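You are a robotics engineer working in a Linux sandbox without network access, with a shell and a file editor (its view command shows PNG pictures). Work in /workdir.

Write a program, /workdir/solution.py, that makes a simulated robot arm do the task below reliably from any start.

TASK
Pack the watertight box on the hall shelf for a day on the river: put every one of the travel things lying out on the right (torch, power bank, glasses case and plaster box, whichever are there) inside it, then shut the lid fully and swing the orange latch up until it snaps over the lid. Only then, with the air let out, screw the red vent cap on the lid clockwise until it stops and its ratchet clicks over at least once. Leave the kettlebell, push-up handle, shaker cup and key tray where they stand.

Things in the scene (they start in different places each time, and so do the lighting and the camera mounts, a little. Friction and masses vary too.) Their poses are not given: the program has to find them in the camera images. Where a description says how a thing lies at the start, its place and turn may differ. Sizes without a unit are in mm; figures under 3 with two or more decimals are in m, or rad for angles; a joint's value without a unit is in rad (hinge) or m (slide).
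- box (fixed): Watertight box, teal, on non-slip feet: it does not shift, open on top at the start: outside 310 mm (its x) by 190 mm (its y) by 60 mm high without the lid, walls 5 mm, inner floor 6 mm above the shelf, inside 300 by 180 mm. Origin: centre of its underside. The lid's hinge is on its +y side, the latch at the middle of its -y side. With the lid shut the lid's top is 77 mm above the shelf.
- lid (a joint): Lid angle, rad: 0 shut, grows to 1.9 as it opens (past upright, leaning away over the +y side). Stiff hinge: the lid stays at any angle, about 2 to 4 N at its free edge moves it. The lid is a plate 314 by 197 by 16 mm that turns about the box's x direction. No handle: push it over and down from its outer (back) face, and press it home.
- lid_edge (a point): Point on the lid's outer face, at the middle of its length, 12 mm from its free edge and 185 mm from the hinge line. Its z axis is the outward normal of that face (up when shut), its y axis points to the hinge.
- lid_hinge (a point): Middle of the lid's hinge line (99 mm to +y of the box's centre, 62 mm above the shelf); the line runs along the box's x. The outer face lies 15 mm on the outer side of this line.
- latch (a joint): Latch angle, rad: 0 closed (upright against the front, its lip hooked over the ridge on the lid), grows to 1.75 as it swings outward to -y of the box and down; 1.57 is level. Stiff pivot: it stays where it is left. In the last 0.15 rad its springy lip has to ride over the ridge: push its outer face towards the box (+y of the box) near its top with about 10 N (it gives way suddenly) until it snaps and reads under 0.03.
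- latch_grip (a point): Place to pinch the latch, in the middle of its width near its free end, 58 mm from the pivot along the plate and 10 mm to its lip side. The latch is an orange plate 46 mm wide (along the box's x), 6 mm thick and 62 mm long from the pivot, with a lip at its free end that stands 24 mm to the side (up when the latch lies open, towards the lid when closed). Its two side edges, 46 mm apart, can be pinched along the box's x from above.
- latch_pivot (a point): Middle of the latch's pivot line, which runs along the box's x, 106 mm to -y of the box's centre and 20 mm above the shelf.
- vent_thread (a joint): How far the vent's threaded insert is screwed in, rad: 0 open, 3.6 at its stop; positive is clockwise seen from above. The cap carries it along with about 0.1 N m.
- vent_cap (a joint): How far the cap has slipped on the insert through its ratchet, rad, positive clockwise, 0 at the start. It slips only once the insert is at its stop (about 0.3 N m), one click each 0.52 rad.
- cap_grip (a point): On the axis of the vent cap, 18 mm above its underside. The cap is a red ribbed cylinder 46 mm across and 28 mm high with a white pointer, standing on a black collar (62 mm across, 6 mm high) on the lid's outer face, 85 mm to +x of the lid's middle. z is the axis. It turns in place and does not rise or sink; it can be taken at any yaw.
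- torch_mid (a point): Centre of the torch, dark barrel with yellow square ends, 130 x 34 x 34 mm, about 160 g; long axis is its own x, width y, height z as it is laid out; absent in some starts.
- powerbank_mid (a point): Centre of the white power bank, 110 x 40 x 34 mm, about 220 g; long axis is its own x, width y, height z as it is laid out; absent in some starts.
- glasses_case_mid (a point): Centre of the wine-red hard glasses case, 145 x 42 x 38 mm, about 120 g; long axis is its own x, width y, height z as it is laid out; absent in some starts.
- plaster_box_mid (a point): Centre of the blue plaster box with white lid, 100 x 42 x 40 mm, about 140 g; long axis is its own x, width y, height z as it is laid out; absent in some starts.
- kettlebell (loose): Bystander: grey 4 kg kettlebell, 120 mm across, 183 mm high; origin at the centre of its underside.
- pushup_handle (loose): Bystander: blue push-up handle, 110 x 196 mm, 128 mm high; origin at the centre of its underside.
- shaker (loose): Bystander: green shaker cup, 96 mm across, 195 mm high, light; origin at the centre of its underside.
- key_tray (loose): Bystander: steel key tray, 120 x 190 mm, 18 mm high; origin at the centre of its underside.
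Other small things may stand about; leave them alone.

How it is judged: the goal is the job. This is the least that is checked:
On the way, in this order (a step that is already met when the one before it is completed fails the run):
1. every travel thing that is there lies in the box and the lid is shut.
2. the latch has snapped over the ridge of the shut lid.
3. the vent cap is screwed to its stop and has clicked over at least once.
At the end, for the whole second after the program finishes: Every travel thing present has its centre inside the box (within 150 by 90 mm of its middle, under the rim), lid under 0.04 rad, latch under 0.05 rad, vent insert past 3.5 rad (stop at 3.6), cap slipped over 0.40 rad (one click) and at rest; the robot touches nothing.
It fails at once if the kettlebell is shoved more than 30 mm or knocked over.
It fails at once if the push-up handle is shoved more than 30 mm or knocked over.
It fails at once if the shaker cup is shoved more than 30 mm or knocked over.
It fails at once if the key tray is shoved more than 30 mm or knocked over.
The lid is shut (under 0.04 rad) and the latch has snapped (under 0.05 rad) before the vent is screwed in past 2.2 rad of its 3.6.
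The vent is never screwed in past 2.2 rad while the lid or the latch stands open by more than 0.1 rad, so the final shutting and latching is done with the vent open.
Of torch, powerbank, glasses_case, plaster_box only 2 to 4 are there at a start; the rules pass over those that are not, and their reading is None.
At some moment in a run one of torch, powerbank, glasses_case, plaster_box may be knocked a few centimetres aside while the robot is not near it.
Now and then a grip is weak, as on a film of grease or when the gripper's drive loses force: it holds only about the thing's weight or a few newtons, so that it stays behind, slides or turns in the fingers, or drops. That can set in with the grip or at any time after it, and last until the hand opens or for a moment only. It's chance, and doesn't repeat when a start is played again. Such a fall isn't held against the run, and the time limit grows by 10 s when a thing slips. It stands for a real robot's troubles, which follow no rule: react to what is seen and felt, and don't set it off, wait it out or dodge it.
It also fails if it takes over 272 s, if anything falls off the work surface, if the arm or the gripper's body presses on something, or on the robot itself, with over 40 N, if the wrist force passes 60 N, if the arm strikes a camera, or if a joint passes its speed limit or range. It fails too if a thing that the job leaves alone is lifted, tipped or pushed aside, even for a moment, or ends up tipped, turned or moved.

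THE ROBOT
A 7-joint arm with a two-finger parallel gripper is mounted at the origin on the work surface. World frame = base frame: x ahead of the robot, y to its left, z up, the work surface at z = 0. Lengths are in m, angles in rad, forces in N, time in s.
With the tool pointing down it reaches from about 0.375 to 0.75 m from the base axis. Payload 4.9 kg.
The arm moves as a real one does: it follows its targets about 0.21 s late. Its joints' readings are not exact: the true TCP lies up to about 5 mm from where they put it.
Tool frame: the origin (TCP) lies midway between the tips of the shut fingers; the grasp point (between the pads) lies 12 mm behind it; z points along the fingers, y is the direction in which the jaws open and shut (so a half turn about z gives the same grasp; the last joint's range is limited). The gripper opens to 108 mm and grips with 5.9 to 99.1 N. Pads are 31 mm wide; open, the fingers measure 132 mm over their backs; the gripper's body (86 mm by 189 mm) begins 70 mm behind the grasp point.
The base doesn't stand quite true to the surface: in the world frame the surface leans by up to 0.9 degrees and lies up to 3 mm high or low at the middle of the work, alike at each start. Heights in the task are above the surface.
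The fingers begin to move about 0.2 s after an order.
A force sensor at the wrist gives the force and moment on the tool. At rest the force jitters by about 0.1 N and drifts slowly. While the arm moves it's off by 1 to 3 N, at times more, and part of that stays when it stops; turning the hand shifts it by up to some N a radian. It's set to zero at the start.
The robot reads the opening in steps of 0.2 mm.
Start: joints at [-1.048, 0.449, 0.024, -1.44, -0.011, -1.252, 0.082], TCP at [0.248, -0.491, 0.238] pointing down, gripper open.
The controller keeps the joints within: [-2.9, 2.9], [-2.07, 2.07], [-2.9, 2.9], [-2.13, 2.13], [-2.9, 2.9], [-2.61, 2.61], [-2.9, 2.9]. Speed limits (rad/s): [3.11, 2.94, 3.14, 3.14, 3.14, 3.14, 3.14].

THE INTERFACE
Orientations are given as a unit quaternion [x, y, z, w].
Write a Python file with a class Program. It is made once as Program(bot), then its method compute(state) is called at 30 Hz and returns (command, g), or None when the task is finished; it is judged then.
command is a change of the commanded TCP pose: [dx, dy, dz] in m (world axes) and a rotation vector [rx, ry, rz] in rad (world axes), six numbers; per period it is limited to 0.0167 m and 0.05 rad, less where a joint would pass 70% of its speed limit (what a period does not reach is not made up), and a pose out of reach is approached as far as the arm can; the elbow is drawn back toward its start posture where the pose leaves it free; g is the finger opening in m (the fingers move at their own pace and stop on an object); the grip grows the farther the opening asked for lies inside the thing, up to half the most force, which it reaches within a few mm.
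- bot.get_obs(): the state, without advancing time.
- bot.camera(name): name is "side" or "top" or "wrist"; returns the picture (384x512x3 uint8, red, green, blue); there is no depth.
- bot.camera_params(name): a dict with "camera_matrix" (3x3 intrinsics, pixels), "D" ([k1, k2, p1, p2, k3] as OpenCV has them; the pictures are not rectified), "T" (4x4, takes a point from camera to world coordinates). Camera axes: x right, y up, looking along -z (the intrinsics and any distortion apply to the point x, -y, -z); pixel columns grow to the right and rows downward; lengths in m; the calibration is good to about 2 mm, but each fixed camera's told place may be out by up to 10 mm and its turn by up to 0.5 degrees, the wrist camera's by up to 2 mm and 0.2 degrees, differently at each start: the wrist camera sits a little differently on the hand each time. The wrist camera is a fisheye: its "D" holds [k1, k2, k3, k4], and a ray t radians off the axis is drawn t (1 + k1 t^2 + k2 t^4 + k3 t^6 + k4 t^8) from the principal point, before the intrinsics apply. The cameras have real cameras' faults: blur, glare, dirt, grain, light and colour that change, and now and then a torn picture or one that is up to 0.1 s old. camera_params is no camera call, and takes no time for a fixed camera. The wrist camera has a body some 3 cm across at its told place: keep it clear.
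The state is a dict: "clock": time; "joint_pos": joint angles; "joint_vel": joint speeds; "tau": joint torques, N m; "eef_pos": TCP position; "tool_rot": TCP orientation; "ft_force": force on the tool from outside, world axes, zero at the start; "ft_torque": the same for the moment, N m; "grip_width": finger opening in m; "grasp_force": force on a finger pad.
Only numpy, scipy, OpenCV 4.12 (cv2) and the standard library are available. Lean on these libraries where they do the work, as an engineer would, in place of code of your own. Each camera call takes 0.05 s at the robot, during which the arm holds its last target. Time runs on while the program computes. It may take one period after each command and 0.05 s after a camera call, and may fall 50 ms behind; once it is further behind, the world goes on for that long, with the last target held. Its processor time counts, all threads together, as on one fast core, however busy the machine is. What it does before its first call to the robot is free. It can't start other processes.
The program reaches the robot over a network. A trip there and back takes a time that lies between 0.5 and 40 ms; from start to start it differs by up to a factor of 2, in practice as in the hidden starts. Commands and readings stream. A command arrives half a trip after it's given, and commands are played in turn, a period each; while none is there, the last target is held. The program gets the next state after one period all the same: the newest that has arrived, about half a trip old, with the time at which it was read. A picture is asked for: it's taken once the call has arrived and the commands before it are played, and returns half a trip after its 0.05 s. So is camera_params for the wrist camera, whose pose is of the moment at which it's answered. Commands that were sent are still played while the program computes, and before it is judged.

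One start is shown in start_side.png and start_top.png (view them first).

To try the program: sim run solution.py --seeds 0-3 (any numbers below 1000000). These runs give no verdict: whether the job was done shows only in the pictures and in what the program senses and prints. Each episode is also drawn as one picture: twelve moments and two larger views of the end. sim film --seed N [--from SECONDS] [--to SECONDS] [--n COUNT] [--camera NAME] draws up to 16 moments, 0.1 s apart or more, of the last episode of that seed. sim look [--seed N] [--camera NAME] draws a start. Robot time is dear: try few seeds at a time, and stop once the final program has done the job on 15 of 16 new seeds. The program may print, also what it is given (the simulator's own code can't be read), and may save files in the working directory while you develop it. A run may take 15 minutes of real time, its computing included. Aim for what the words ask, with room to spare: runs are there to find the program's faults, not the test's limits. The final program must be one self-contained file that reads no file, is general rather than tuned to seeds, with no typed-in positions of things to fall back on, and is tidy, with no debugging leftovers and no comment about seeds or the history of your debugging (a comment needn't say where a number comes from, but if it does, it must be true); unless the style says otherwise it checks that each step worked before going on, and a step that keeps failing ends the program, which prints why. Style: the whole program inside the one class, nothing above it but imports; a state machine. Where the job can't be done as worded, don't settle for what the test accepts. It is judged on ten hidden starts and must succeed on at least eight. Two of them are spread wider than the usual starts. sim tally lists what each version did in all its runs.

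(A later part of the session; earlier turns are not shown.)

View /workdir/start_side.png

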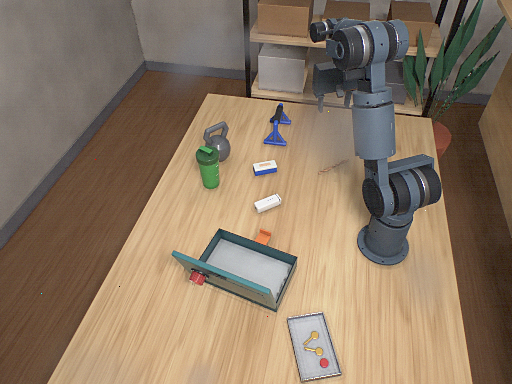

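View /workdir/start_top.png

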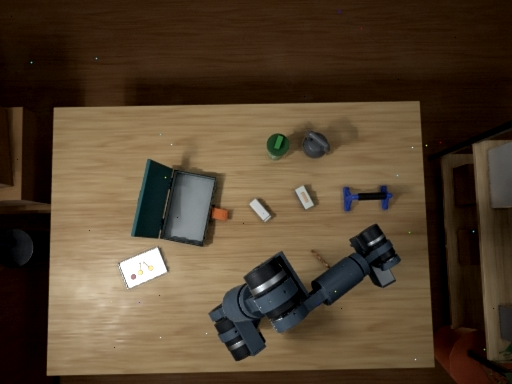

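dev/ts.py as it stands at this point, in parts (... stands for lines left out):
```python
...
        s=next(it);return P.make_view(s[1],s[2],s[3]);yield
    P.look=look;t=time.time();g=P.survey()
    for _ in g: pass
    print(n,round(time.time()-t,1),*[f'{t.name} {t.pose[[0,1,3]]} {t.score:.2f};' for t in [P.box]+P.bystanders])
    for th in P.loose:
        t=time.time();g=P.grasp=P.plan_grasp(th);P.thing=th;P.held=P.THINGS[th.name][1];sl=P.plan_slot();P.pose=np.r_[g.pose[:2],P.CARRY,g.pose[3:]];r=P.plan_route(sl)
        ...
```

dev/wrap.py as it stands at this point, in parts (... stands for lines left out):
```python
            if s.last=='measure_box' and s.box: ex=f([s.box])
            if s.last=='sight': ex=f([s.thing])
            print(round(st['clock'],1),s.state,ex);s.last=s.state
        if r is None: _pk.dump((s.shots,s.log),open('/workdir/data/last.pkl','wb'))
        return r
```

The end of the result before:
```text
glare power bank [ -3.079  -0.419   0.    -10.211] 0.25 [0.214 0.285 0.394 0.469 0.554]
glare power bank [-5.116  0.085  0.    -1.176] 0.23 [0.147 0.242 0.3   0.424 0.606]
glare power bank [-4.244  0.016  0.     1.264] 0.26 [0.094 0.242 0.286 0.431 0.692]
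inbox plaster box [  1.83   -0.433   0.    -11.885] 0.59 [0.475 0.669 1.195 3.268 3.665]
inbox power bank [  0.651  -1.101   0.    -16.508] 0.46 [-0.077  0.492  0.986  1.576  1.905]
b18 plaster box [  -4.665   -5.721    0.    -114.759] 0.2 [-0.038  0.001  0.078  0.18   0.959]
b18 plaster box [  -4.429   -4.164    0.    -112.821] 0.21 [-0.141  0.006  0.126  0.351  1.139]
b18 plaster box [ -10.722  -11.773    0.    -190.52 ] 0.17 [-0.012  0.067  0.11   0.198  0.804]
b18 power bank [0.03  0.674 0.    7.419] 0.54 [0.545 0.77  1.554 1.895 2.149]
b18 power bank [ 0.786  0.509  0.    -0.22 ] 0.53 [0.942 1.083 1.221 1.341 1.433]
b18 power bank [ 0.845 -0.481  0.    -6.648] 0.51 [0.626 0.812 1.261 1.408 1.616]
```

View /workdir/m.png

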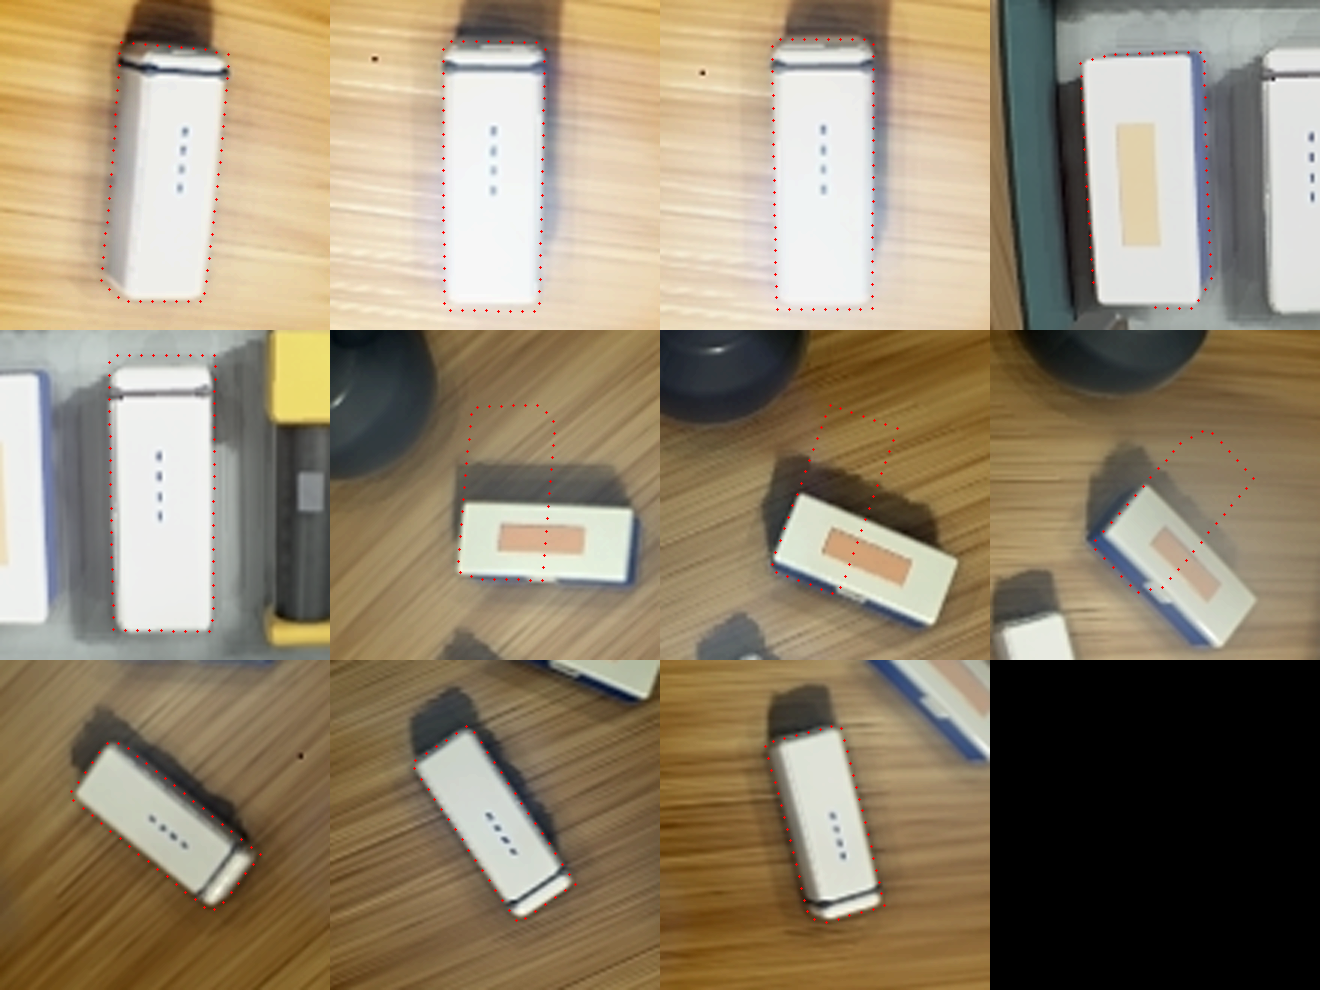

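```bash
cd /workdir; python3 - <<'E'
s=open('solution.py').read()
def rep(a,b,n=1):
    global s
    assert s.count(a)>=1,a
    s=s.replace(a,b)
rep('''        view.shelf = np.median(view.log[view.free > 0], axis=0)
''','''        filled = np.where(view.free[..., None] > 0, rgb, np.median(rgb[view.free > 0], axis=0)).astype(np.uint8)
        background = cv2.medianBlur(cv2.resize(filled, None, fx=1 / 8, fy=1 / 8, interpolation=cv2.INTER_AREA), 17)
        view.relief = view.log - cv2.resize(np.log(np.float32(background) + 8), rgb.shape[1::-1])
''')
rep("np.tanh((self.sample(view.log, pixels) - view.shelf) @","np.tanh(self.sample(view.relief, pixels) @")
rep("def contrast(self, views, edges, poses, reach):","def contrast(self, views, edges, poses, reach, gain=0.7):")
rep("np.tanh(0.7 * np.einsum","np.tanh(gain * np.einsum")
rep('''            for side in (-1, 1):
                half = [[column[side * edge[0][:, 1] > 0] for column in edge] for edge in edges]
                thing.score = min(thing.score, 1.8 * self.contrast(views, half, [thing.pose], 1.8)[0])
''','''            halves = ([[column[side * edge[0][:, 1] > 0] for column in edge] for edge in edges] for side in (-1, 1))
            thing.sides = [self.contrast(views, half, [thing.pose], 1.8, 2.5)[0] for half in halves]
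            thing.old=thing.score
            thing.score = min(thing.sides)
''')
open('solution.py','w').write(s)
E
cat > dev/ts2.py <<'E'
import sys,time;sys.path[:0]=['dev','.']
from v import *
from solution import Program
np.set_printoptions(precision=3,suppress=True,linewidth=200)
class Bot:
    def get_obs(s): return load('b1')[0][3]
for n in sys.argv[1:]:
    n,_,k=n.partition(':');k=int(k or 0)
    P=Program(Bot());sh=[s for s in load(n) if s[0]=='wrist' and (len(s)<5 or s[4]=='survey')][4*k:4*k+4];it=iter(sh*3)
    def look(*a,**k):
        s=next(it);return P.make_view(s[1],s[2],s[3]);yield
    P.look=look;allc=[];tc=P.thing_candidates
    def f(*a,**k):
        r=tc(*a,**k);allc.extend(r);return r
    P.thing_candidates=f
    for _ in P.survey(): pass
    print(n,*[f'{t.name} {t.pose[[0,1,3]]} {t.score:.2f};' for t in [P.box]+P.bystanders])
    d=lambda t:f'{t.name} {t.pose[:2]} {t.score:.2f}({getattr(t,"old",0):.2f});'
    fal=sorted([t for t in allc if all(np.linalg.norm(t.pose[:2]-u.pose[:2])>0.06 for u in P.loose)],key=lambda t:-t.score)
    riv=sorted([t for t in allc for u in P.loose if np.linalg.norm(t.pose[:2]-u.pose[:2])<0.06 and t.name!=u.name and t.name[0]+u.name[0]!='pp'],key=lambda t:-t.score)
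    print('    ',*map(d,P.loose),'\n        FALSE',*map(d,fal[:1]),'RIVAL',*map(d,riv[:1]))
E
python3 dev/ts2.py b0 b24 b35 b18 b22 b1 b4 b8 b13 b15 b20 b23 b26 b29 r4 r4:1 r26:1
```

```text
b0 box [0.465 0.263 0.22 ] 0.55; shaker [ 0.736 -0.141  0.308] 0.34; handle [ 0.507 -0.528  2.99 ] 0.65; kettlebell [ 0.826 -0.374  1.9  ] 0.40;
     glasses case [ 0.646 -0.317] 0.79(0.56); torch [ 0.366 -0.384] 0.69(0.52); 
        FALSE power bank [ 0.917 -0.3  ] 0.39(0.40); RIVAL torch [ 0.655 -0.338] -0.02(0.17);
b24 box [ 0.533  0.111 -0.176] 0.49; shaker [ 0.81  -0.118 -0.038] 0.25; handle [ 0.502 -0.58  -0.174] 0.67; kettlebell [ 0.719 -0.367  0.567] 0.39;
     power bank [ 0.393 -0.335] 0.69(0.58); torch [ 0.523 -0.323] 0.62(0.49); plaster box [ 0.461 -0.153] 0.58(0.63); 
        FALSE plaster box [ 0.893 -0.182] 0.27(0.19); RIVAL glasses case [ 0.379 -0.343] 0.39(0.16);
b35 box [0.442 0.107 0.092] 0.65; shaker [ 0.803 -0.097  0.154] 0.52; handle [ 0.51  -0.579  0.173] 0.67; kettlebell [ 0.718 -0.302  0.598] 0.49;
     plaster box [ 0.578 -0.413] 0.82(0.65); power bank [ 0.536 -0.161] 0.80(0.61); 
        FALSE power bank [ 0.915 -0.196] 0.57(0.47); RIVAL glasses case [ 0.6   -0.415] 0.50(0.35);
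b18 box [ 0.509  0.133 -0.192] 0.61; shaker [ 0.771 -0.107  0.059] 0.43; handle [ 0.549 -0.566  2.863] 0.74; kettlebell [ 0.778 -0.309  1.382] 0.59;
     power bank [ 0.535 -0.251] 0.84(0.60); plaster box [ 0.616 -0.34 ] 0.82(0.61); 
        FALSE glasses case [ 0.643 -0.613] 0.21(0.09); RIVAL torch [ 0.641 -0.303] 0.16(0.13);
b22 box [0.487 0.133 0.088] 0.61; shaker [ 0.779 -0.116  0.363] 0.39; handle [ 0.525 -0.56  -0.037] 0.82; kettlebell [ 0.689 -0.213  2.585] 0.46;
     plaster box [ 0.543 -0.252] 0.87(0.88); torch [ 0.391 -0.289] 0.71(0.63); power bank [ 0.425 -0.162] 0.69(0.78); 
        FALSE torch [ 0.483 -0.28 ] 0.25(0.18); RIVAL glasses case [ 0.344 -0.294] 0.30(0.23);
b1 box [0.575 0.057 0.081] 0.76; shaker [ 0.763 -0.101  0.354] 0.47; handle [ 0.496 -0.576  0.088] 0.79; kettlebell [ 0.702 -0.327  2.409] 0.65;
     plaster box [ 0.613 -0.212] 0.86(0.83); power bank [ 0.488 -0.418] 0.79(0.82); glasses case [ 0.421 -0.242] 0.78(0.64); 
        FALSE plaster box [ 0.909 -0.083] 0.18(0.32); RIVAL torch [ 0.457 -0.243] 0.29(0.18);
b4 box [ 0.52   0.125 -0.2  ] 0.61; shaker [ 0.771 -0.08   0.325] 0.60; handle [ 0.532 -0.531  0.176] 0.77; kettlebell [ 0.789 -0.278  2.182] 0.69;
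     plaster box [ 0.548 -0.227] 0.86(0.79); torch [ 0.643 -0.145] 0.83(0.62); power bank [ 0.356 -0.323] 0.71(0.69); 
        FALSE power bank [ 0.916 -0.171] 0.54(0.45); RIVAL glasses case [ 0.607 -0.178] 0.37(0.25);
b8 box [ 0.491  0.054 -0.023] 0.67; shaker [ 0.771 -0.104  0.316] 0.49; handle [ 0.49  -0.573  2.866] 0.71; kettlebell [ 0.846 -0.313  0.771] 0.60;
     glasses case [ 0.654 -0.298] 0.87(0.76); power bank [ 0.556 -0.382] 0.70(0.65); plaster box [ 0.444 -0.206] 0.65(0.73); 
        FALSE plaster box [ 0.909 -0.103] 0.03(0.33); RIVAL torch [ 0.47  -0.195] 0.32(0.15);
b13 box [ 0.514  0.184 -0.105] 0.64; shaker [ 0.81  -0.084  0.178] 0.49; handle [ 0.446 -0.555  2.86 ] 0.79; kettlebell [ 0.744 -0.264  0.728] 0.62;
     torch [ 0.686 -0.124] 0.83(0.64); power bank [ 0.469 -0.384] 0.81(0.84); plaster box [ 0.365 -0.325] 0.72(0.83); 
        FALSE RIVAL glasses case [ 0.654 -0.131] 0.29(0.21);
b15 box [ 0.582  0.085 -0.167] 0.75; shaker [ 0.797 -0.12   0.19 ] 0.36; handle [ 0.533 -0.554  0.024] 0.73; kettlebell [ 0.771 -0.346  1.809] 0.45;
     power bank [ 0.547 -0.182] 0.81(0.73); glasses case [ 0.55  -0.317] 0.77(0.65); 
        FALSE power bank [0.922 0.034] 0.39(0.33); RIVAL torch [ 0.53  -0.301] 0.34(0.18);
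b20 box [ 0.569  0.148 -0.138] 0.76; shaker [ 0.816 -0.102  0.197] 0.60; handle [ 0.465 -0.548  3.06 ] 0.80; kettlebell [ 0.614 -0.444 -0.166] 0.64;
     glasses case [ 0.629 -0.276] 0.86(0.74); power bank [ 0.477 -0.342] 0.81(0.86); 
        FALSE power bank [ 0.917 -0.18 ] 0.27(0.37); RIVAL torch [ 0.602 -0.261] 0.27(0.18);
b23 box [ 0.513  0.233 -0.181] 0.63; shaker [ 0.774 -0.074 -0.091] 0.20; handle [ 0.464 -0.602  0.165] 0.70; kettlebell [ 0.738 -0.292  2.658] 0.27;
     glasses case [ 0.457 -0.224] 0.78(0.72); torch [ 0.522 -0.404] 0.72(0.59); 
        FALSE power bank [ 0.43  -0.779] 0.25(0.25); RIVAL torch [ 0.449 -0.244] 0.34(0.27);
b26 box [0.446 0.129 0.091] 0.66; shaker [ 0.898 -0.023  0.015] 0.45; handle [ 0.553 -0.542  0.068] 0.72; kettlebell [ 0.856 -0.191  1.613] 0.47;
     power bank [ 0.647 -0.233] 0.81(0.68); glasses case [ 0.613 -0.054] 0.78(0.62); torch [ 0.519 -0.27 ] 0.78(0.57); plaster box [ 0.494 -0.099] 0.67(0.71); 
        FALSE RIVAL glasses case [ 0.563 -0.262] 0.29(0.29);
b29 box [ 0.452  0.251 -0.097] 0.65; shaker [ 0.806 -0.097 -0.192] 0.47; handle [ 0.509 -0.566  2.948] 0.77; kettlebell [ 0.748 -0.332  1.313] 0.57;
     power bank [ 0.526 -0.353] 0.85(0.85); plaster box [ 0.358 -0.273] 0.64(0.74); 
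        FALSE glasses case [ 0.721 -0.406] 0.22(0.11); RIVAL glasses case [ 0.517 -0.364] 0.53(0.26);
r4 box [ 0.52   0.122 -0.196] 0.68; shaker [ 0.771 -0.081 -0.003] 0.61; handle [ 0.532 -0.532  0.178] 0.76; kettlebell [ 0.789 -0.279  2.174] 0.70;
     plaster box [ 0.548 -0.227] 0.87(0.83); torch [ 0.643 -0.146] 0.85(0.63); power bank [ 0.356 -0.324] 0.71(0.68); 
        FALSE power bank [ 0.915 -0.17 ] 0.51(0.40); RIVAL glasses case [ 0.624 -0.189] 0.36(0.27);
r4 box [ 0.519  0.122 -0.195] 0.57; shaker [ 0.771 -0.081  0.016] 0.61; handle [ 0.531 -0.532  0.177] 0.76; kettlebell [ 0.789 -0.28   2.154] 0.69;
     power bank [ 0.914 -0.17 ] 0.52(0.40); 
        FALSE plaster box [ 0.914 -0.374] 0.22(0.38); RIVAL
r26 box [0.447 0.128 0.091] 0.68; shaker [ 0.9   -0.022 -0.172] 0.50; handle [ 0.552 -0.543  0.067] 0.74; kettlebell [ 0.856 -0.191  1.634] 0.48;
     power bank [ 0.648 -0.233] 0.79(0.67); plaster box [ 0.493 -0.101] 0.77(0.75); 
        FALSE RIVAL glasses case [ 0.662 -0.234] 0.42(0.19);
```

```bash
cd /workdir; python3 - <<'E'
s=open('solution.py').read()
def rep(a,b,n=1):
    global s
    assert s.count(a)>=1,a
    s=s.replace(a,b)
def between(a,b,new):
    global s
    i=s.index(a);j=s.index(b,i);s=s[:i]+new+s[j:]
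rep("A thing's pose is (x, y, z, yaw); a hand","A thing's pose is (x, y, z, yaw, pitch); a hand")
rep("HOVER = 0.24            # the fingertips clear every bystander","HOVER = 0.275           # the fingertips clear the bystanders and the open lid")
rep("FLOOR, LID_TOP = 0.006, 0.077","FLOOR, RIM, LID_TOP = 0.006, 0.060, 0.077")
rep("""        self.thing = None
""","""        self.count = 0          # how many travel things there are
        self.thing = self.grasp = self.held = self.slot = self.cap = None
""")
rep("self.level = 0.0\n","self.level = 0.0        # height of the shelf where it was last felt\n")
between("    def survey","    # ---------------------------------------------------------------- states: closing",'''    def survey(self):
        """Picture the shelf; find the box, the bystanders and the things still lying out."""
        self.opening = self.OPEN
        yield from self.rise(self.HOVER)
        views, first = [], self.box is None
        for azimuth, radius, tilt in self.SURVEY if self.pose[1] < -0.25 else self.SURVEY[::-1]:
            c, s = np.cos(azimuth), np.sin(azimuth)
            yield from self.glide([radius * c, radius * s, 0.40, azimuth, tilt * s, -tilt * c], speed=0.3)
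            views.append((yield from self.look()))
        if first:
            box = self.find(views, "box", (0.3, 0.8, -0.15, 0.55), np.arange(-0.9, 0.9, 0.04), 10)
            if box.score < 0.3:
                return self.retry("survey", "the box is not to be seen", 1)
            self.box, self.bystanders = box, []
        self.hide(views, self.models["box cover"], self.box.pose)
        right_side = (-0.8, self.box.pose[1] + 0.08)
        for i, (name, step) in enumerate((("shaker", np.pi), ("handle", 0.1), ("kettlebell", 0.2))):
            if first:
                self.bystanders.append(self.find(views, name, (0.22, 0.92, *right_side), np.arange(0, np.pi, step), 3))
            self.hide(views, self.models[name], self.bystanders[i].pose)
        self.loose = self.find_things(views, (0.22, 0.82, *right_side))
        self.count = max(self.count, len(self.loose) + len(self.packed))
        if first:
            return "measure_box"
        if self.loose:
            return "choose"
        if len(self.packed) < 2 > self.count:
            return self.retry("survey", "too few travel things are to be seen", 1)
        if len(self.packed) < self.count:
            return self.retry("search_box", "a travel thing is missing", 2)
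        return "shut_lid"

    def measure_box(self):
        """Fit the box again from right above it."""
        yield from self.glide(self.at_box(0, 0.02, 0.31, self.box_yaws()[0]), speed=0.3)
        view = yield from self.look()
        for thing in self.bystanders + self.loose:
            self.hide([view], self.models[thing.name], thing.pose, 2)
        self.box.pose, score = self.fit([view], self.models["box"], self.box.pose)
        if score < 0.25:
            self.box = None
            return self.retry("survey", "the box is not where it seemed to be", 1)
        return "choose"

    def choose(self):
        """Take the thing with the most room around it next."""
        if not self.loose:
            return "survey"
        self.thing = max(self.loose, key=lambda thing: self.plan_grasp(thing).merit)
        yield from self.rise(self.HOVER)
        return "sight"

    def sight(self):
        """Look at the thing from above, as it or its neighbours may have moved; step aside from glare."""
        thing, before = self.thing, self.thing.pose
        self.opening = self.OPEN
        yaw = self.plan_grasp(thing).pose[3]
        best = thing
        thing.score = 0.0
        for aside in (0, 0.12, -0.12):
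            yield from self.glide(np.r_[before[:2] + self.turned([0, aside, 0], yaw)[:2], self.HOVER, yaw, 0, 0], speed=0.3)
            view = yield from self.look()
            self.hide([view], self.models["box cover"], self.box.pose)
            for other in self.bystanders:
                pose, score = self.fit([view], self.models[other.name], other.pose)
                if score > 0.5 and np.linalg.norm(pose[:2] - before[:2]) < 0.25:
                    other.pose = pose
                self.hide([view], self.models[other.name], other.pose, 2)
            for other in self.loose:
                if other is not thing and np.linalg.norm(other.pose[:2] - before[:2]) < 0.2:
                    self.follow(view, other)
            best = max([best] + self.sightings(view, thing), key=lambda t: t.score)
            if best.score > 0.45:
                break
        if best.score < 0.3:
            return self.retry("survey", f"the {thing.name} is not where it was expected")
        thing.pose, thing.score = best.pose, best.score
        if np.linalg.norm(thing.pose[:2] - before[:2]) > 0.025:
            return self.retry("sight", f"the {thing.name} has moved", 5)
        return "pick"

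    def pick(self):
        """Straddle the thing, feel for the shelf if it lies on it, grip and lift."""
        thing = self.thing
        grasp = self.plan_grasp(thing)
        if grasp.room <= 0:
            return self.retry("survey", f"there is no room for the hand at the {thing.name}", 1)
        self.opening = grasp.opening
        back = np.r_[self.rotation(grasp.pose).apply([0, 0, -1]), 0, 0, 0]
        yield from self.glide(grasp.pose + (self.HOVER - grasp.pose[2]) * back)
        yield from self.glide(grasp.pose + 0.05 * back, speed=0.2)
        if thing.on_shelf:
            free = yield from self.glide(grasp.pose + (0.009 - grasp.low) * back, speed=0.06, limit=6)
            yield from self.settle()
            shelf = (yield from self.touch((0, 0, -1), 0.022, 3)) if free else None
            level = np.inf if shelf is None else shelf[2] - grasp.pose[2] + thing.pose[2] + grasp.low
            free = abs(level) < 0.013
            if free:
                grasp.pose[2] += level - thing.pose[2]
                self.level = self.box.pose[2] = level
                yield from self.glide(grasp.pose, speed=0.05)
            print("TOUCH", level, grasp.pose, grasp.room, grasp.shift)
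        else:
            yield from self.settle()
            free = (yield from self.touch(-back[:3], 0.05, 4, speed=0.009)) is None
        if not free:
            yield from self.glide(self.pose + 0.1 * back)
            return self.retry("survey" if thing.on_shelf else "search_box", f"the fingers met something at the {thing.name}")
        width = self.THINGS[thing.name][1]
        yield from self.set_fingers(width - 0.014)
        self.grasp, self.held = grasp, self.now["grip_width"]
        print("HELD", self.held, self.now["grasp_force"])
        if abs(self.held - width) > 0.012 or self.now["grasp_force"] < 20:
            return "let_go"
        lift = max(self.CARRY - grasp.pose[2], 0.09) / back[2]
        return "carry" if (yield from self.glide(grasp.pose + lift * back, watch=self.holding)) else "let_go"

    def carry(self):
        """Bring the thing over the box, and make sure that the packed things still leave it room."""
        self.slot = self.plan_slot()
        if self.slot is None:
            return "put_back"
        x, y, _ = self.in_box(self.slot[:3])
        stop = self.at_box(max(x - 0.06, -0.11) if self.packed else x, y, self.CARRY, self.slot[3])
        for pose in self.plan_route(stop):
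            if not (yield from self.glide(pose, speed=0.2, watch=self.holding)):
                if not self.holding():
                    return "let_go"
                yield from self.rise(self.HOVER)
                return self.retry("carry", f"the {self.thing.name} met something on the way", 1)
        if self.packed:
            view = yield from self.look()
            self.hide([view], self.models[self.thing.name], self.pose_in_hand(self.pose), 5)
            for thing in self.packed:
                self.follow(view, thing)
            self.slot = self.plan_slot()
            if self.slot is None:
                return "put_back"
            yield from self.glide(np.r_[self.slot[:2], self.pose[2], self.slot[3:]], watch=self.holding)
        return "place" if self.holding() else "let_go"

    def place(self):
        """Stand the thing in its slot; if it does not touch the floor as expected, see where it lies."""
        thing = self.thing
        height = yield from self.set_down(self.slot, slowly=bool(self.packed))
        print("PLACE", height, self.in_box(self.slot[:3]))
        thing.pose = self.pose_in_hand(self.slot)
        if height is None or height > 0.011:
            return self.retry("search_box", f"the {thing.name} did not go down as expected", 4)
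        self.mark_packed(thing)
        return "choose"

    def put_back(self):
        """With no room in the box, lay the thing back and take up the one that is most out of place."""
        if not self.thing.on_shelf:
            print(f"Giving up: there is no room in the box for the {self.thing.name}.")
            return "end"
        yield from self.rise(self.HOVER)
        yield from self.glide(np.r_[self.grasp.pose[:2], self.HOVER, self.grasp.pose[3:]], speed=0.2)
        yield from self.set_down(self.grasp.pose)
        self.thing = max(self.packed, key=lambda t: np.linalg.norm(t.pose[:2] - t.home[:2]) + 0.05 * abs(np.sin(t.pose[3] - t.home[3])))
        self.packed.remove(self.thing)
        self.loose.append(self.thing)
        return self.retry("pick", "the packed things leave no room", 2)

    def let_go(self):
        """After a bad grip or a slip, open up and look for the thing where it should have landed."""
        thing = self.thing
        thing.pose = np.r_[self.pose_in_hand(self.pose)[:2], self.level, self.pose[3] + self.grasp.turn, 0]
        yield from self.set_fingers(self.grasp.opening)
        yield from self.glide(self.pose + np.r_[self.rotation(self.pose).apply([0, 0, -0.1]), 0, 0, 0], speed=0.2)
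        yield from self.rise(self.HOVER)
        near_box = (np.abs(self.in_box(thing.pose[:3])[:2]) < (0.24, 0.21)).all()
        thing.on_shelf = not near_box
        return self.retry("search_box" if near_box else "sight", f"the {thing.name} slipped from the fingers", 4)

    def search_box(self):
        """See from two sides how a thing has landed in, on or next to the box."""
        thing, views = self.thing, []
        self.opening = self.OPEN
        yield from self.rise(self.HOVER)
        for x in (0.08, -0.08):
            yield from self.glide(self.at_box(x, -0.03, self.HOVER, self.box_yaws()[0]), speed=0.3)
            views.append((yield from self.look()))
            for other in self.packed:
                self.follow(views[-1], other)
        for other in self.bystanders:
            self.hide(views, self.models[other.name], other.pose)
        self.hide(views, self.models["box"][-1:], self.box.pose)
        found = self.find_fallen(views, thing)
        print("FALLEN", found, self.in_box(found.pose[:3]))
        if found.score < 0.35:
            return self.retry("survey", f"the {thing.name} is not to be seen at the box", 2)
        thing.pose = found.pose
        thing.on_shelf = False
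        if thing not in self.loose:
            self.loose.append(thing)
        points = self.in_box(self.points_of([thing], thing.pose))
        if (np.abs(points) < (0.156, 0.096, self.RIM - 0.002)).all():
            in_the_way = len(self.loose) > 1 and abs(np.cos(thing.pose[3] - self.box.pose[3])) > 0.3
            if not (in_the_way and self.plan_grasp(thing).room > 0.005):
                self.mark_packed(thing)
                return "choose"
        elif points[:, 2].max() < self.THINGS[thing.name][2] + 0.006:
            thing.on_shelf, thing.pose[[2, 4]] = True, (self.level, 0)
            return "sight"
        return "pick"

    def mark_packed(self, thing):
        thing.on_shelf, thing.home = False, thing.pose
        self.loose.remove(thing)
        self.packed.append(thing)

    def set_down(self, pose, slowly=False):
        """Lower the thing in a light grip, which yields if it meets anything, until it stands; let go.

        Returns how far above the pose that was, or None if nothing was felt or the thing was gone.
        """
        yield from self.set_fingers(self.now["grip_width"] - 0.0003)
        print("LIGHT", self.now["grip_width"], self.now["grasp_force"])
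        low = pose[2] + 0.006 + self.grasp.dip / 2
        # The fingertips pass the tops of the packed things at a speed at which they could stop on one.
        stages = [(self.level + 0.052, 0.08), (self.level + 0.037, 0.007)] if slowly else []
        free = True
        for z, speed in stages + [(low, 0.06)]:
            if free and low <= z < self.pose[2]:
                free = yield from self.glide(np.r_[pose[:2], z, pose[3:]], speed=speed, limit=8)
        yield from self.wait(0.3)
        stop = (yield from self.touch((0, 0, -1), low - pose[2] + 0.006, 3, speed=0.008)) if free else self.pose
        held = self.holding()
        yield from self.set_fingers(self.held + 0.008)
        yield from self.glide(self.pose + np.r_[self.rotation(self.pose).apply([0, 0, -0.1]), 0, 0, 0], speed=0.2)
        return stop[2] - pose[2] - self.grasp.dip / 2 if held and stop is not None else None

''')
rep("        yield from self.rise(0.30)\n        yield from self.glide(self.at_box(x, 0.225, 0.30","        yield from self.rise(0.29)\n        yield from self.glide(self.at_box(x, 0.225, 0.29")
rep('''        self.opening = 0.07
        yaw, lean = self.latch_attitude()
''','''        yaw, lean = self.latch_attitude()
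        start = 1.7
        if self.failures["the latch slipped from the fingers"]:
            self.opening = self.OPEN
            yield from self.rise(0.22)
            yield from self.glide(self.at_box(0, -0.12, 0.22, yaw))
            start = self.latch_angle((yield from self.look()))
            if start < 0.6:
                return "snap_latch"
        self.opening = 0.07
''')
rep("on_latch(1.7)","on_latch(start)")
rep("np.linspace(1.7, 0.5, 75)","np.linspace(start, 0.5, 75)")
rep("""        self.opening = 0.0
        yield from self.glide(tip_at(-0.055, -0.11, 0.11))""","""        yield from self.set_fingers(0.0)
        yield from self.glide(tip_at(-0.055, -0.11, 0.11))""")
rep("self.placed([0, 1, 0], (0, 0, 0, self.box.pose[3]))","self.turned([0, 1, 0], self.box.pose[3])")
rep("self.placed([tilt_x, tilt_y, 0], (0, 0, 0, self.box.pose[3]))","self.turned([tilt_x, tilt_y, 0], self.box.pose[3])")
rep("self.placed([0, -0.18, 0], (0, 0, 0, self.box.pose[3]))","self.turned([0, -0.18, 0], self.box.pose[3])")
rep("np.r_[centre, 0])","np.r_[centre, 0, 0])")
rep("hand, np.zeros(4), 5)","hand, np.zeros(5), 5)")
rep('''    def yaws_within_range''','''    def in_box(self, points):
        """World points in the box's frame."""
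        return self.turned(points - self.box.pose[:3], -self.box.pose[3])

    def yaws_within_range''')
between("        along = self.placed([1","    def load_boxes",'''        along = self.turned([1, 0, 0], thing.pose[3])
        yaws = self.yaws_within_range(thing.pose, thing.pose[3] + np.pi * np.arange(-4, 4))
        options = [(0.06 * roll ** 2 + 0.12 * abs(shift) + 0.4 * (0.011 - gap) + 0.0005 * abs(yaw - self.pose[3]), yaw, roll, shift, gap)
                   for yaw in yaws for roll in np.linspace(-0.36, 0.36, 9)
                   for shift in np.linspace(-1, 1, 9) * (length / 2 - 0.014) for gap in (0.011, 0.006)]
        best, enough = None, 0.015
        for cost, yaw, roll, shift, gap in sorted(options):
            if best and best.merit > enough - cost:
                break
            pose = np.r_[self.placed([shift, 0, height / 2], thing.pose), yaw, roll * along[:2]]
            dip = (width / 2 + gap + 0.013) * abs(np.sin(roll))     # of the lower fingertip below the TCP
            low = max(0.009 - dip, 0.004)                           # of that fingertip above the thing's underside
            depth = (height / 2 - low - dip) / np.cos(roll)         # of the TCP beyond the thing's middle
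            pose[:3] += self.rotation(pose).apply([0, 0, depth])
            boxes = self.hand_boxes(width + 2 * gap)
            rooms = self.room(pose, boxes, off_limits), self.room(pose, boxes, near)
            merit = min(rooms[0], rooms[1] + 0.006, enough) - cost - (min(rooms) <= 0)
            if best is None or merit > best.merit:
                best = SimpleNamespace(pose=pose, opening=width + 2 * gap, room=min(rooms), merit=merit, dip=dip, low=low,
                                       depth=depth, shift=shift * np.cos(yaw - thing.pose[3]), turn=thing.pose[3] - yaw)
        return best

    def pose_in_hand(self, pose):
        """Pose of the held thing for an upright hand pose."""
        offset = [-self.grasp.shift, 0, self.grasp.depth - self.THINGS[self.thing.name][2] / 2]
        return np.r_[pose[:3] + self.turned(offset, pose[3]), pose[3] + self.grasp.turn, 0]

''')
rep("for margin in (0.009, 0.004):","for margin in (0.009, 0.005):")
rep('''    def plan_route(self, slot):
        """Waypoints to above the slot: low, and straight in over the box's front, where there is room."""
        start, end = self.pose, np.r_[slot[:2], self.CARRY, slot[3:]]
''','''    def plan_route(self, end):
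        """Waypoints to a pose over the box: low, and straight in over its front, where there is room."""
        start = self.pose
        if start[2] > 0.2 or not self.thing.on_shelf:
            return [np.r_[end[:2], max(start[2], end[2]), end[3:]]]
''')
rep("return [np.r_[start[:2], self.HOVER, start[3:]], np.r_[end[:2], self.HOVER, end[3:]], end]","return [np.r_[start[:2], 0.23, start[3:]], np.r_[end[:2], 0.23, end[3:]], end]")
between('''    @staticmethod
    def placed''','''    @staticmethod
    def hand_boxes''','''    @staticmethod
    def turned(points, yaw, pitch=0.0):
        c, s, cp, sp = np.cos(yaw), np.sin(yaw), np.cos(pitch), np.sin(pitch)
        return np.asarray(points) @ np.array([[c * cp, s * cp, -sp], [-s, c, 0], [c * sp, s * sp, cp]])

    def placed(self, points, pose):
        """Points of a thing's frame in the world."""
        return self.turned(points, *pose[3:]) + pose[:3]

''')
rep("def search(self, views, parts, region, yaws, count, cell=0.005):","def search(self, views, parts, region, yaws, count, z, cell=0.005):")
rep("grid, key[1])","grid, z + key[1])")
rep("ys[row + half], 0, yaws[best_yaw[row, col]]]","ys[row + half], z, yaws[best_yaw[row, col]], 0]")
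s=s[:s.index("    def fit(self")]+'''    def polish(self, views, parts, pose, unit, stride, reach=1.8):
        """The nearest best fit, moving the pose along the rows of unit; returns it and its contrast."""
        edges = [self.edges(view, parts, pose, 4) for view in views]
        start = np.zeros(len(unit))
        best = minimize(lambda d: -self.contrast(views, edges, [pose + d @ unit], reach)[0], start, method="Nelder-Mead",
                        options={"initial_simplex": np.vstack([start, stride * np.eye(len(unit))]), "xatol": 0.08 * stride, "fatol": 1})
        return pose + best.x @ unit, -best.fun

    def fit(self, views, parts, pose):
        """Slide and turn the outline onto the pictures; returns the pose and its contrast."""
        size = max(np.hypot(*p[:, :2].T).max() for _, p, _ in parts)
        unit = 0.001 * np.diag([1, 1, 0, 1 / size, 0])[[0, 1, 3]]
        poses = pose + 3 * np.mgrid[-4:5, -4:5, -2:3].reshape(3, -1).T @ unit
        pose = poses[self.contrast(views, [self.edges(view, parts, pose, 9) for view in views], poses, 2.5).argmax()]
        return self.polish(views, parts, pose, unit, 2)

    def find(self, views, name, region, yaws, count):
        parts = self.models[name]
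        fits = [self.fit(views, parts, pose) for pose in self.search(views, parts, region, yaws, count, self.level)]
        pose, score = max(fits, key=lambda fit: fit[1])
        return SimpleNamespace(name=name, pose=pose, score=score)

    def judge(self, views, name, pose, contrast):
        """A scored sighting of a travel thing. Both long sides have to show, however faintly."""
        edges = [self.edges(view, self.models[name], pose, 4) for view in views]
        halves = ([[column[side * edge[0][:, 1] > 0] for column in edge] for edge in edges] for side in (-1, 1))
        weaker = min(self.contrast(views, half, [pose], 1.8, 2.5)[0] for half in halves)
        return SimpleNamespace(name=name, pose=pose, score=(contrast + weaker) / 2, on_shelf=True)

    def candidates(self, views, name, region, count, z):
        parts, yaws = self.models[name], np.arange(0, 2 * np.pi if name == "torch" else np.pi, 0.15)
        return [self.judge(views, name, *self.fit(views, parts, pose)) for pose in self.search(views, parts, region, yaws, count, z)]

    def find_things(self, views, region):
        """The travel things on the shelf, the clearest first, each kind and each place only once."""
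        found = [thing for name in self.THINGS for thing in self.candidates(views, name, region, 6, self.level)]
        things = []
        for thing in sorted(found, key=lambda t: -t.score):
            taken = any(t.name == thing.name or len(self.points_of([t], thing.pose, 0.018)) for t in things)
            if thing.score > 0.38 and not taken:
                things.append(thing)
        return things

    def is_other(self, sighting, thing):
        """Whether a sighting is really of another known thing of the same colour."""
        return any(other is not thing and self.models[other.name][0][0] == self.models[thing.name][0][0]
                   and np.linalg.norm(other.pose[:3] - sighting.pose[:3]) < 0.028 for other in self.loose + self.packed)

    def sightings(self, view, thing):
        """Where a thing that lies flat may be now, near its last place and on the same side of the box's walls."""
        x, y = thing.pose[:2]
        z = self.level + (0 if thing.on_shelf else self.FLOOR)
        found = self.candidates([view], thing.name, (x - 0.07, x + 0.07, y - 0.07, y + 0.07), 4, z)
        return [t for t in found if not self.is_other(t, thing)
                and (thing.on_shelf or (np.abs(self.in_box(self.points_of([t], t.pose)))[:, :2] < (0.157, 0.097)).all())]

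    def follow(self, view, thing):
        """Update a thing's pose if the view shows it clearly."""
        best = max(self.sightings(view, thing), key=lambda t: t.score, default=None)
        print("   FOLLOW", thing.name, best and (best.pose - thing.pose, best.score))
        if best and best.score > 0.4:
            thing.pose = best.pose

    def find_fallen(self, views, thing):
        """The best sighting of a thing around the box, at any height and slope."""
        parts, (x, y) = self.models[thing.name], self.box.pose[:2]
        unit = 0.001 * np.diag([1, 1, 2, 15, 30])
        found = []
        for z in (0.003, 0.025, 0.05):
            for flat in self.candidates(views, thing.name, (x - 0.22, x + 0.22, y - 0.24, y + 0.12), 3, self.level + z):
                if flat.score > 0.12 and not self.is_other(flat, thing):
                    found.append(flat)
        found = sorted(found, key=lambda t: -t.score)[:4] or [flat]
        for flat in found[:]:
            for pitch in (-0.45, 0, 0.45):
                pose, _ = self.polish(views, parts, flat.pose + (0, 0, 0, 0, pitch), unit, 5, 3)
                found.append(self.judge(views, thing.name, *self.polish(views, parts, pose, unit, 2)))
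        return max(found, key=lambda t: t.score - self.is_other(t, thing))

    def latch_angle(self, view):
        angles = np.arange(0.1, 1.8, 0.1)
        shapes = [[("orange", self.latch_shape(angle), 0)] for angle in angles]
        return angles[np.argmax([self.contrast([view], [self.edges(view, parts, self.box.pose, 4)], [self.box.pose], 3) for parts in shapes])]
'''
rep("        if len(self.packed) < 2 > self.count:\n","        if self.count < 2:\n")
open('solution.py','w').write(s)
E
python3 - <<'E'
import re
s=open('/workdir/solution.py').read()
# things are compared by identity, not by their arrays
s=s.replace("""        if thing not in self.loose:
            self.loose.append(thing)
""","""        self.loose = [other for other in self.loose if other is not thing] + [thing]
""").replace("        self.loose.remove(thing)\n","        self.loose = [other for other in self.loose if other is not thing]\n").replace("        self.packed.remove(self.thing)\n","        self.packed = [other for other in self.packed if other is not self.thing]\n")
open('/workdir/solution.py','w').write(s)
w=open('/workdir/dev/wrap.py').read().replace("        if r is None: _pk","        if r is None or np.linalg.norm(st['ft_force'])>45: _pk")
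open('/workdir/dev/wrap.py','w').write(w)
E
bash dev/go.sh 1 26
```

```text
seed 1: ran (145.14 s, 6.79 s of it while the program computed)
  peaks (forces smoothed over 0.04 s; joint_speed as a share of its limit): {'wrist_N': 43.24, 'joint_speed': 0.67}
  printed:
    0.0 survey 
    7.2 measure_box [('box', [0.575, 0.056, 0.0, 0.0813, 0.0], 0.68), ('shaker', [0.7628, -0.1022, 0.0, -0.0526, 0.0], 0.46), ('handle', [0.4957, -0.577, 0.0, 0.0864, 0.0], 0.81), ('kettlebell', [0.7031, -0.3277, 0.0, 2.4113, 0.0], 0.64), ('plaster box', [0.6134, -0.2126, 0.0, 2.6696, 0.0], 0.84), ('power bank', [0.4877, -0.4184, 0.0, -0.0777, 0.0], 0.82), ('glasses case', [0.4219, -0.2414, 0.0, 0.4436, 0.0], 0.76)]
    12.1 sight [('box', [0.5781, 0.0569, 0.0, 0.0854, 0.0], 0.68)]
       FOLLOW plaster box (array([ 0.0064, -0.0029,  0.    , -0.072 ,  0.    ]), np.float64(0.170115349377961))
       FOLLOW power bank (array([ 0.0063, -0.0027,  0.    ,  0.0051,  0.    ]), np.float64(0.7099127737600821))
    15.0 pick [('glasses case', [0.4241, -0.245, 0.0, 0.4491, 0.0], 0.74)]
    TOUCH 0.0016036436101178816 [ 0.4241 -0.245   0.0106 -2.6925  0.      0.    ] 0.08786666 -0.0
    HELD 0.041817 49.413490891456604
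    21.8 carry 
    23.8 place 
    LIGHT 0.041976 20.522401928901672
    PLACE 0.0040401167072769 [0.101 0.    0.015]
    28.1 choose 
    29.1 sight 
    31.3 pick [('plaster box', [0.6109, -0.211, 0.0016, 2.6759, 0.0], 0.73)]
    TOUCH 0.003365850734578124 [ 0.6103 -0.2123  0.0154 -0.4657 -0.1608  0.0808] 0.01919891 -0.0
    HELD 0.045314999999999994 46.004929605642246
    38.5 carry 
       FOLLOW glasses case None
    42.5 place 
    LIGHT 0.045314999999999994 24.19676665129373
    BUMP [-3.064   0.9953 12.3668] [0.607  0.0592 0.048 ]
    PLACE 0.023696883688199277 [ 0.029  -0.      0.0179]
    Trying again: the plaster box did not go down as expected.
    46.9 search_box 
       FOLLOW glasses case (array([-0.0178, -0.0215,  0.0018, -0.0284,  0.    ]), np.float64(0.4036169276240198))
       FOLLOW glasses case (array([ 0.0119, -0.0014,  0.    ,  0.0132,  0.    ]), np.float64(0.4502643484061738))
    FALLEN namespace(name='plaster box', pose=array([ 0.7071,  0.0288,  0.0312,  1.6289, -0.0294]), score=np.float64(0.6062329622374611), on_shelf=True) [ 0.1261 -0.039   0.0279]
    49.7 pick 
    RESYNC [-0.0341 -0.002  -0.005 ] [-0.0045 -0.0125  0.0207] [-0.1423  0.9333  0.5476 -1.0153 -0.412  -1.4622  1.8203]
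    RESYNC [-0.0102 -0.0004 -0.0015] [-0.0022 -0.0044  0.0091] [-0.0721  1.0111  0.4593 -0.8153 -0.3609 -1.5536  1.7633]
    HELD 0.028460999999999997 22.33312654076144
    61.4 let_go 
    Trying again: the plaster box slipped from the fingers.
    63.3 search_box 
    RESYNC [ 0.0574  0.0021 -0.0458] [-0.0301  0.1082  0.0269] [-0.0765  0.9234  0.6528 -0.6068 -0.5114 -1.8176  1.739 ]
    RESYNC [ 0.0207  0.0016 -0.0147] [-0.0169  0.0555  0.0194] [-0.0801  0.7422  0.4718 -0.8654 -0.3142 -1.6483  1.7392]
       FOLLOW glasses case (array([ 0.0106,  0.004 ,  0.    , -0.0061,  0.    ]), np.float64(0.3062382756044409))
    RESYNC [ 0.0057  0.0004 -0.0021] [-0.0053  0.014   0.0063] [-0.019   0.3154  0.192  -1.5277 -0.0642 -1.3191  1.6598]
       FOLLOW glasses case None
    FALLEN namespace(name='plaster box', pose=array([ 0.7068,  0.0299,  0.0311,  1.6348, -0.0345]), score=np.float64(0.6108326322070736), on_shelf=True) [ 0.126  -0.0379  0.0277]
    68.2 pick 
    RESYNC [-0.033  -0.0011 -0.0053] [-0.0057 -0.0129  0.0229] [-0.1551  0.9352  0.5831 -1.0221 -0.4394 -1.4676  1.8311]
    RESYNC [-0.0102 -0.0002 -0.0013] [-0.0028 -0.0052  0.0102] [-0.0791  1.0078  0.4806 -0.8256 -0.3779 -1.5526  1.7678]
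    HELD 0.028460999999999997 21.454257548484748
    79.8 let_go 
    Trying again: the plaster box slipped from the fingers.
    81.8 search_box 
    RESYNC [ 0.0571  0.003  -0.045 ] [-0.0306  0.1081  0.0311] [-0.0742  0.9224  0.65   -0.6063 -0.5096 -1.8183  1.7353]
    RESYNC [ 0.0209  0.0019 -0.0146] [-0.0172  0.0553  0.0216] [-0.0784  0.7427  0.4697 -0.8638 -0.3134 -1.6486  1.7366]
       FOLLOW glasses case (array([ 0.0101,  0.0035,  0.    , -0.0165,  0.    ]), np.float64(0.29944878742464104))
    RESYNC [ 0.0059  0.0005 -0.0022] [-0.0054  0.0142  0.007 ] [-0.0194  0.3161  0.193  -1.5272 -0.0647 -1.3192  1.6597]
       FOLLOW glasses case None
    FALLEN namespace(name='plaster box', pose=array([ 0.7065,  0.0292,  0.0311,  1.6407, -0.0341]), score=np.float64(0.5991168195486385), on_shelf=True) [ 0.1257 -0.0385  0.0277]
    86.6 pick 
    Trying again: the fingers met something at the plaster box.
    97.1 search_box 
    RESYNC [ 0.0239 -0.0006 -0.0015] [-0.005  0.037 -0.001] [ 0.0307  0.7677  0.2039 -0.7673 -0.1398 -1.654   1.6584]
    RESYNC [ 0.0089 -0.0001  0.0001] [-0.0029  0.0181  0.    ] [ 0.0348  0.7055  0.1767 -0.8804 -0.1139 -1.5819  1.6561]
       FOLLOW glasses case None
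       FOLLOW glasses case None
    FALLEN namespace(name='plaster box', pose=array([ 0.7059,  0.0296,  0.0324,  1.6537, -0.0612]), score=np.float64(0.6060356812033498), on_shelf=True) [ 0.125  -0.0382  0.029 ]
    100.7 pick 
    HELD 0.028301999999999997 22.039957243250683
    111.3 let_go 
    Trying again: the plaster box slipped from the fingers.
    113.2 search_box 
    RESYNC [ 0.0232 -0.0005 -0.0006] [-0.0059  0.0361  0.005 ] [ 0.0327  0.7651  0.2001 -0.77   -0.1379 -1.6527  1.6521]
    RESYNC [ 0.0088 -0.      0.0006] [-0.0033  0.0174  0.0033] [ 0.0363  0.7051  0.1738 -0.88   -0.1127 -1.5817  1.6522]
       FOLLOW glasses case (array([-0.0133,  0.0021,  0.    , -0.0048,  0.    ]), np.float64(0.441745180638626))
       FOLLOW glasses case (array([ 0.0119, -0.0017,  0.    , -0.0048,  0.    ]), np.float64(0.4500119192348635))
    FALLEN namespace(name='plaster box', pose=array([ 0.7057,  0.0305,  0.0328,  1.6513, -0.0724]), score=np.float64(0.604255111785203), on_shelf=True) [ 0.1249 -0.0372  0.0295]
    116.2 pick 
    HELD 0.028301999999999997 21.96838274365291
    126.7 let_go 
    Trying again: the plaster box slipped from the fingers.
    128.7 search_box 
    RESYNC [ 0.0231 -0.     -0.0006] [-0.0059  0.0358  0.0045] [ 0.0334  0.7645  0.1998 -0.7709 -0.1377 -1.652   1.6532]
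    RESYNC [ 0.0088 -0.0001  0.0006] [-0.0033  0.0171  0.0026] [ 0.0363  0.7048  0.1737 -0.8805 -0.1126 -1.5813  1.6528]
       FOLLOW glasses case None
       FOLLOW glasses case None
    FALLEN namespace(name='plaster box', pose=array([ 0.7055,  0.0295,  0.0334,  1.6432, -0.0265]), score=np.float64(0.5936302924539565), on_shelf=True) [ 0.1247 -0.0382  0.03  ]
    131.6 pick 
    HELD 0.028301999999999997 21.70533163784512
    141.8 let_go 
    Giving up: the plaster box slipped from the fingers.
    143.7 end 
seed 1 drawn, picture: /workdir/pics/film_26_1.png
1 run
seed 26: ran (165.97 s, 4.81 s of it while the program computed)
  peaks (forces smoothed over 0.04 s; joint_speed as a share of its limit): {'wrist_N': 24.37, 'joint_speed': 0.54}
  printed:
    0.0 survey 
    7.2 measure_box [('box', [0.4468, 0.128, 0.0, 0.0907, 0.0], 0.71), ('shaker', [0.9002, -0.0212, 0.0, 0.0456, 0.0], 0.51), ('handle', [0.5524, -0.5428, 0.0, 0.0674, 0.0], 0.73), ('kettlebell', [0.8555, -0.191, 0.0, 1.5883, 0.0], 0.45), ('plaster box', [0.4933, -0.1006, 0.0, 0.4304, 0.0], 0.76), ('power bank', [0.6474, -0.233, 0.0, 0.1176, 0.0], 0.74), ('glasses case', [0.6134, -0.055, 0.0, 0.1216, 0.0], 0.71), ('torch', [0.5186, -0.271, 0.0, 3.5037, 0.0], 0.69)]
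    11.7 sight [('box', [0.45, 0.1315, 0.0, 0.0923, 0.0], 0.71)]
       FOLLOW plaster box (array([ 0.0096,  0.0007,  0.    , -0.0042,  0.    ]), np.float64(0.589010402065177))
       FOLLOW power bank (array([0.0086, 0.    , 0.    , 0.0172, 0.    ]), np.float64(0.5909216917149134))
    14.4 pick [('torch', [0.5245, -0.2719, 0.0, 3.5054, 0.0], 0.63)]
    TOUCH 0.0026814274450754298 [ 0.5245 -0.2719  0.0117 -2.7778 -0.     -0.    ] 0.060347386 0.0
    HELD 0.025917 49.33287799358368
    21.5 carry 
    24.0 place 
    LIGHT 0.025917 19.49964702129364
    PLACE 0.006046943551627201 [0.11  0.    0.015]
    28.1 choose 
    28.8 sight 
       FOLLOW plaster box (array([ 0.0016, -0.0194,  0.0027,  1.1988,  0.    ]), np.float64(0.07403413354224765))
       FOLLOW power bank (array([-0.0103, -0.    ,  0.0027, -0.035 ,  0.    ]), np.float64(0.5970746376290073))
    31.8 pick [('glasses case', [0.6135, -0.0548, 0.0027, 0.1218, 0.0], 0.56)]
    TOUCH 0.00428183470257602 [ 0.6135 -0.0548  0.0133  0.1218  0.      0.    ] 0.032661576 0.0
    HELD 0.041817 49.53325688838959
    39.0 carry 
       FOLLOW torch (array([-0.0087, -0.0043,  0.0016,  0.1937,  0.    ]), np.float64(0.3211417852287816))
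    43.6 place 
    LIGHT 0.041976 18.156117796897888
    PLACE 9.699377835589024e-05 [ 0.047 -0.     0.015]
    50.0 choose 
    50.8 sight 
       FOLLOW plaster box (array([ 0.031 , -0.0536,  0.0043, -0.3668,  0.    ]), np.float64(0.05957753094560967))
    53.8 pick [('power bank', [0.6444, -0.2331, 0.0043, 0.1215, 0.0], 0.55)]
    TOUCH 0.004145108735780494 [ 0.6444 -0.2331  0.0131  0.1215  0.      0.    ] 0.05203322 0.0
    HELD 0.03975 49.51101779937744
    60.8 carry 
       FOLLOW torch (array([-0.0343, -0.0256,  0.0015,  0.0113,  0.    ]), np.float64(0.6038761071569834))
       FOLLOW glasses case (array([-0.0123,  0.0197, -0.0001,  3.6089,  0.    ]), np.float64(0.11827108147381421))
    65.1 place 
    LIGHT 0.039909 20.907013714313507
    BUMP [-2.0959  1.1212  9.9102] [0.4283 0.1295 0.0542]
    PLACE 0.03600733904097922 [-0.022 -0.     0.015]
    Trying again: the power bank did not go down as expected.
    68.9 search_box 
       FOLLOW torch (array([-0.0011, -0.0001,  0.    ,  0.019 ,  0.    ]), np.float64(0.5095350359035314))
       FOLLOW glasses case None
       FOLLOW torch (array([ 0.0018,  0.002 ,  0.    , -0.0054,  0.    ]), np.float64(0.532475560960744))
       FOLLOW glasses case None
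    FALLEN namespace(name='power bank', pose=array([ 0.4259,  0.1284, -0.0002,  1.558 , -0.0012]), score=np.float64(0.5261464829490796), on_shelf=True) [-0.0243 -0.0009 -0.0044]
    72.2 sight 
    79.5 pick [('plaster box', [0.4925, -0.1013, 0.0041, 0.4233, 0.0], 0.39)]
    TOUCH 0.0027737723398088936 [ 0.4925 -0.1013  0.0118  0.4233  0.      0.    ] 0.012567157 0.0
    HELD 0.041817 49.32141602039337
    87.5 carry 
       FOLLOW torch (array([ 0.0005, -0.0021, -0.0014, -0.0141,  0.    ]), np.float64(0.6135858178086877))
       FOLLOW glasses case (array([-0.0228, -0.0059, -0.0015,  3.0808,  0.    ]), np.float64(0.45831741915422797))
       FOLLOW power bank (array([-0.0343, -0.0697,  0.009 , -1.4751,  0.0012]), np.float64(0.2795428782923899))
    92.2 place 
    LIGHT 0.041976 22.22431719303131
    PLACE 0.0020099833432381253 [-0.097  0.     0.015]
    98.4 survey 
    107.4 shut_lid [('box', [0.45, 0.1315, 0.0028, 0.0923, 0.0], 0.71), ('shaker', [0.9002, -0.0212, 0.0, 0.0456, 0.0], 0.51), ('handle', [0.5524, -0.5428, 0.0, 0.0674, 0.0], 0.73), ('kettlebell', [0.8555, -0.191, 0.0, 1.5883, 0.0], 0.45)]
    LID [0.3949 0.0767 0.0788] [0.3839 0.1955 0.0794]
    124.7 raise_latch 
    LATCH 0.045951 18.83609699551016 [-5.0067 -1.7949 -0.5187] [-0.002  -0.0001  0.      0.      0.      0.    ]
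    134.0 snap_latch 
    SNAP [0.406  0.0098 0.0676] [0.4619 0.0045 0.072 ] 0.010423320197435413 -0.12760436063437508
    143.2 find_cap 
    CAP [-0.0005 -0.0028  0.    ] 0.583608695851116
    150.2 screw 
    JUMPS 3.0000000000000036 [inf, np.float64(-0.185000000000003), np.float64(-0.7216666666666693), np.float64(-1.2350000000000034)] 0.15462669366837237
    162.9 withdraw 
    The box is packed, shut and latched, and the vent is screwed in.
    164.6 end 
seed 26 drawn, picture: /workdir/pics/film_27_26.png
1 run
```

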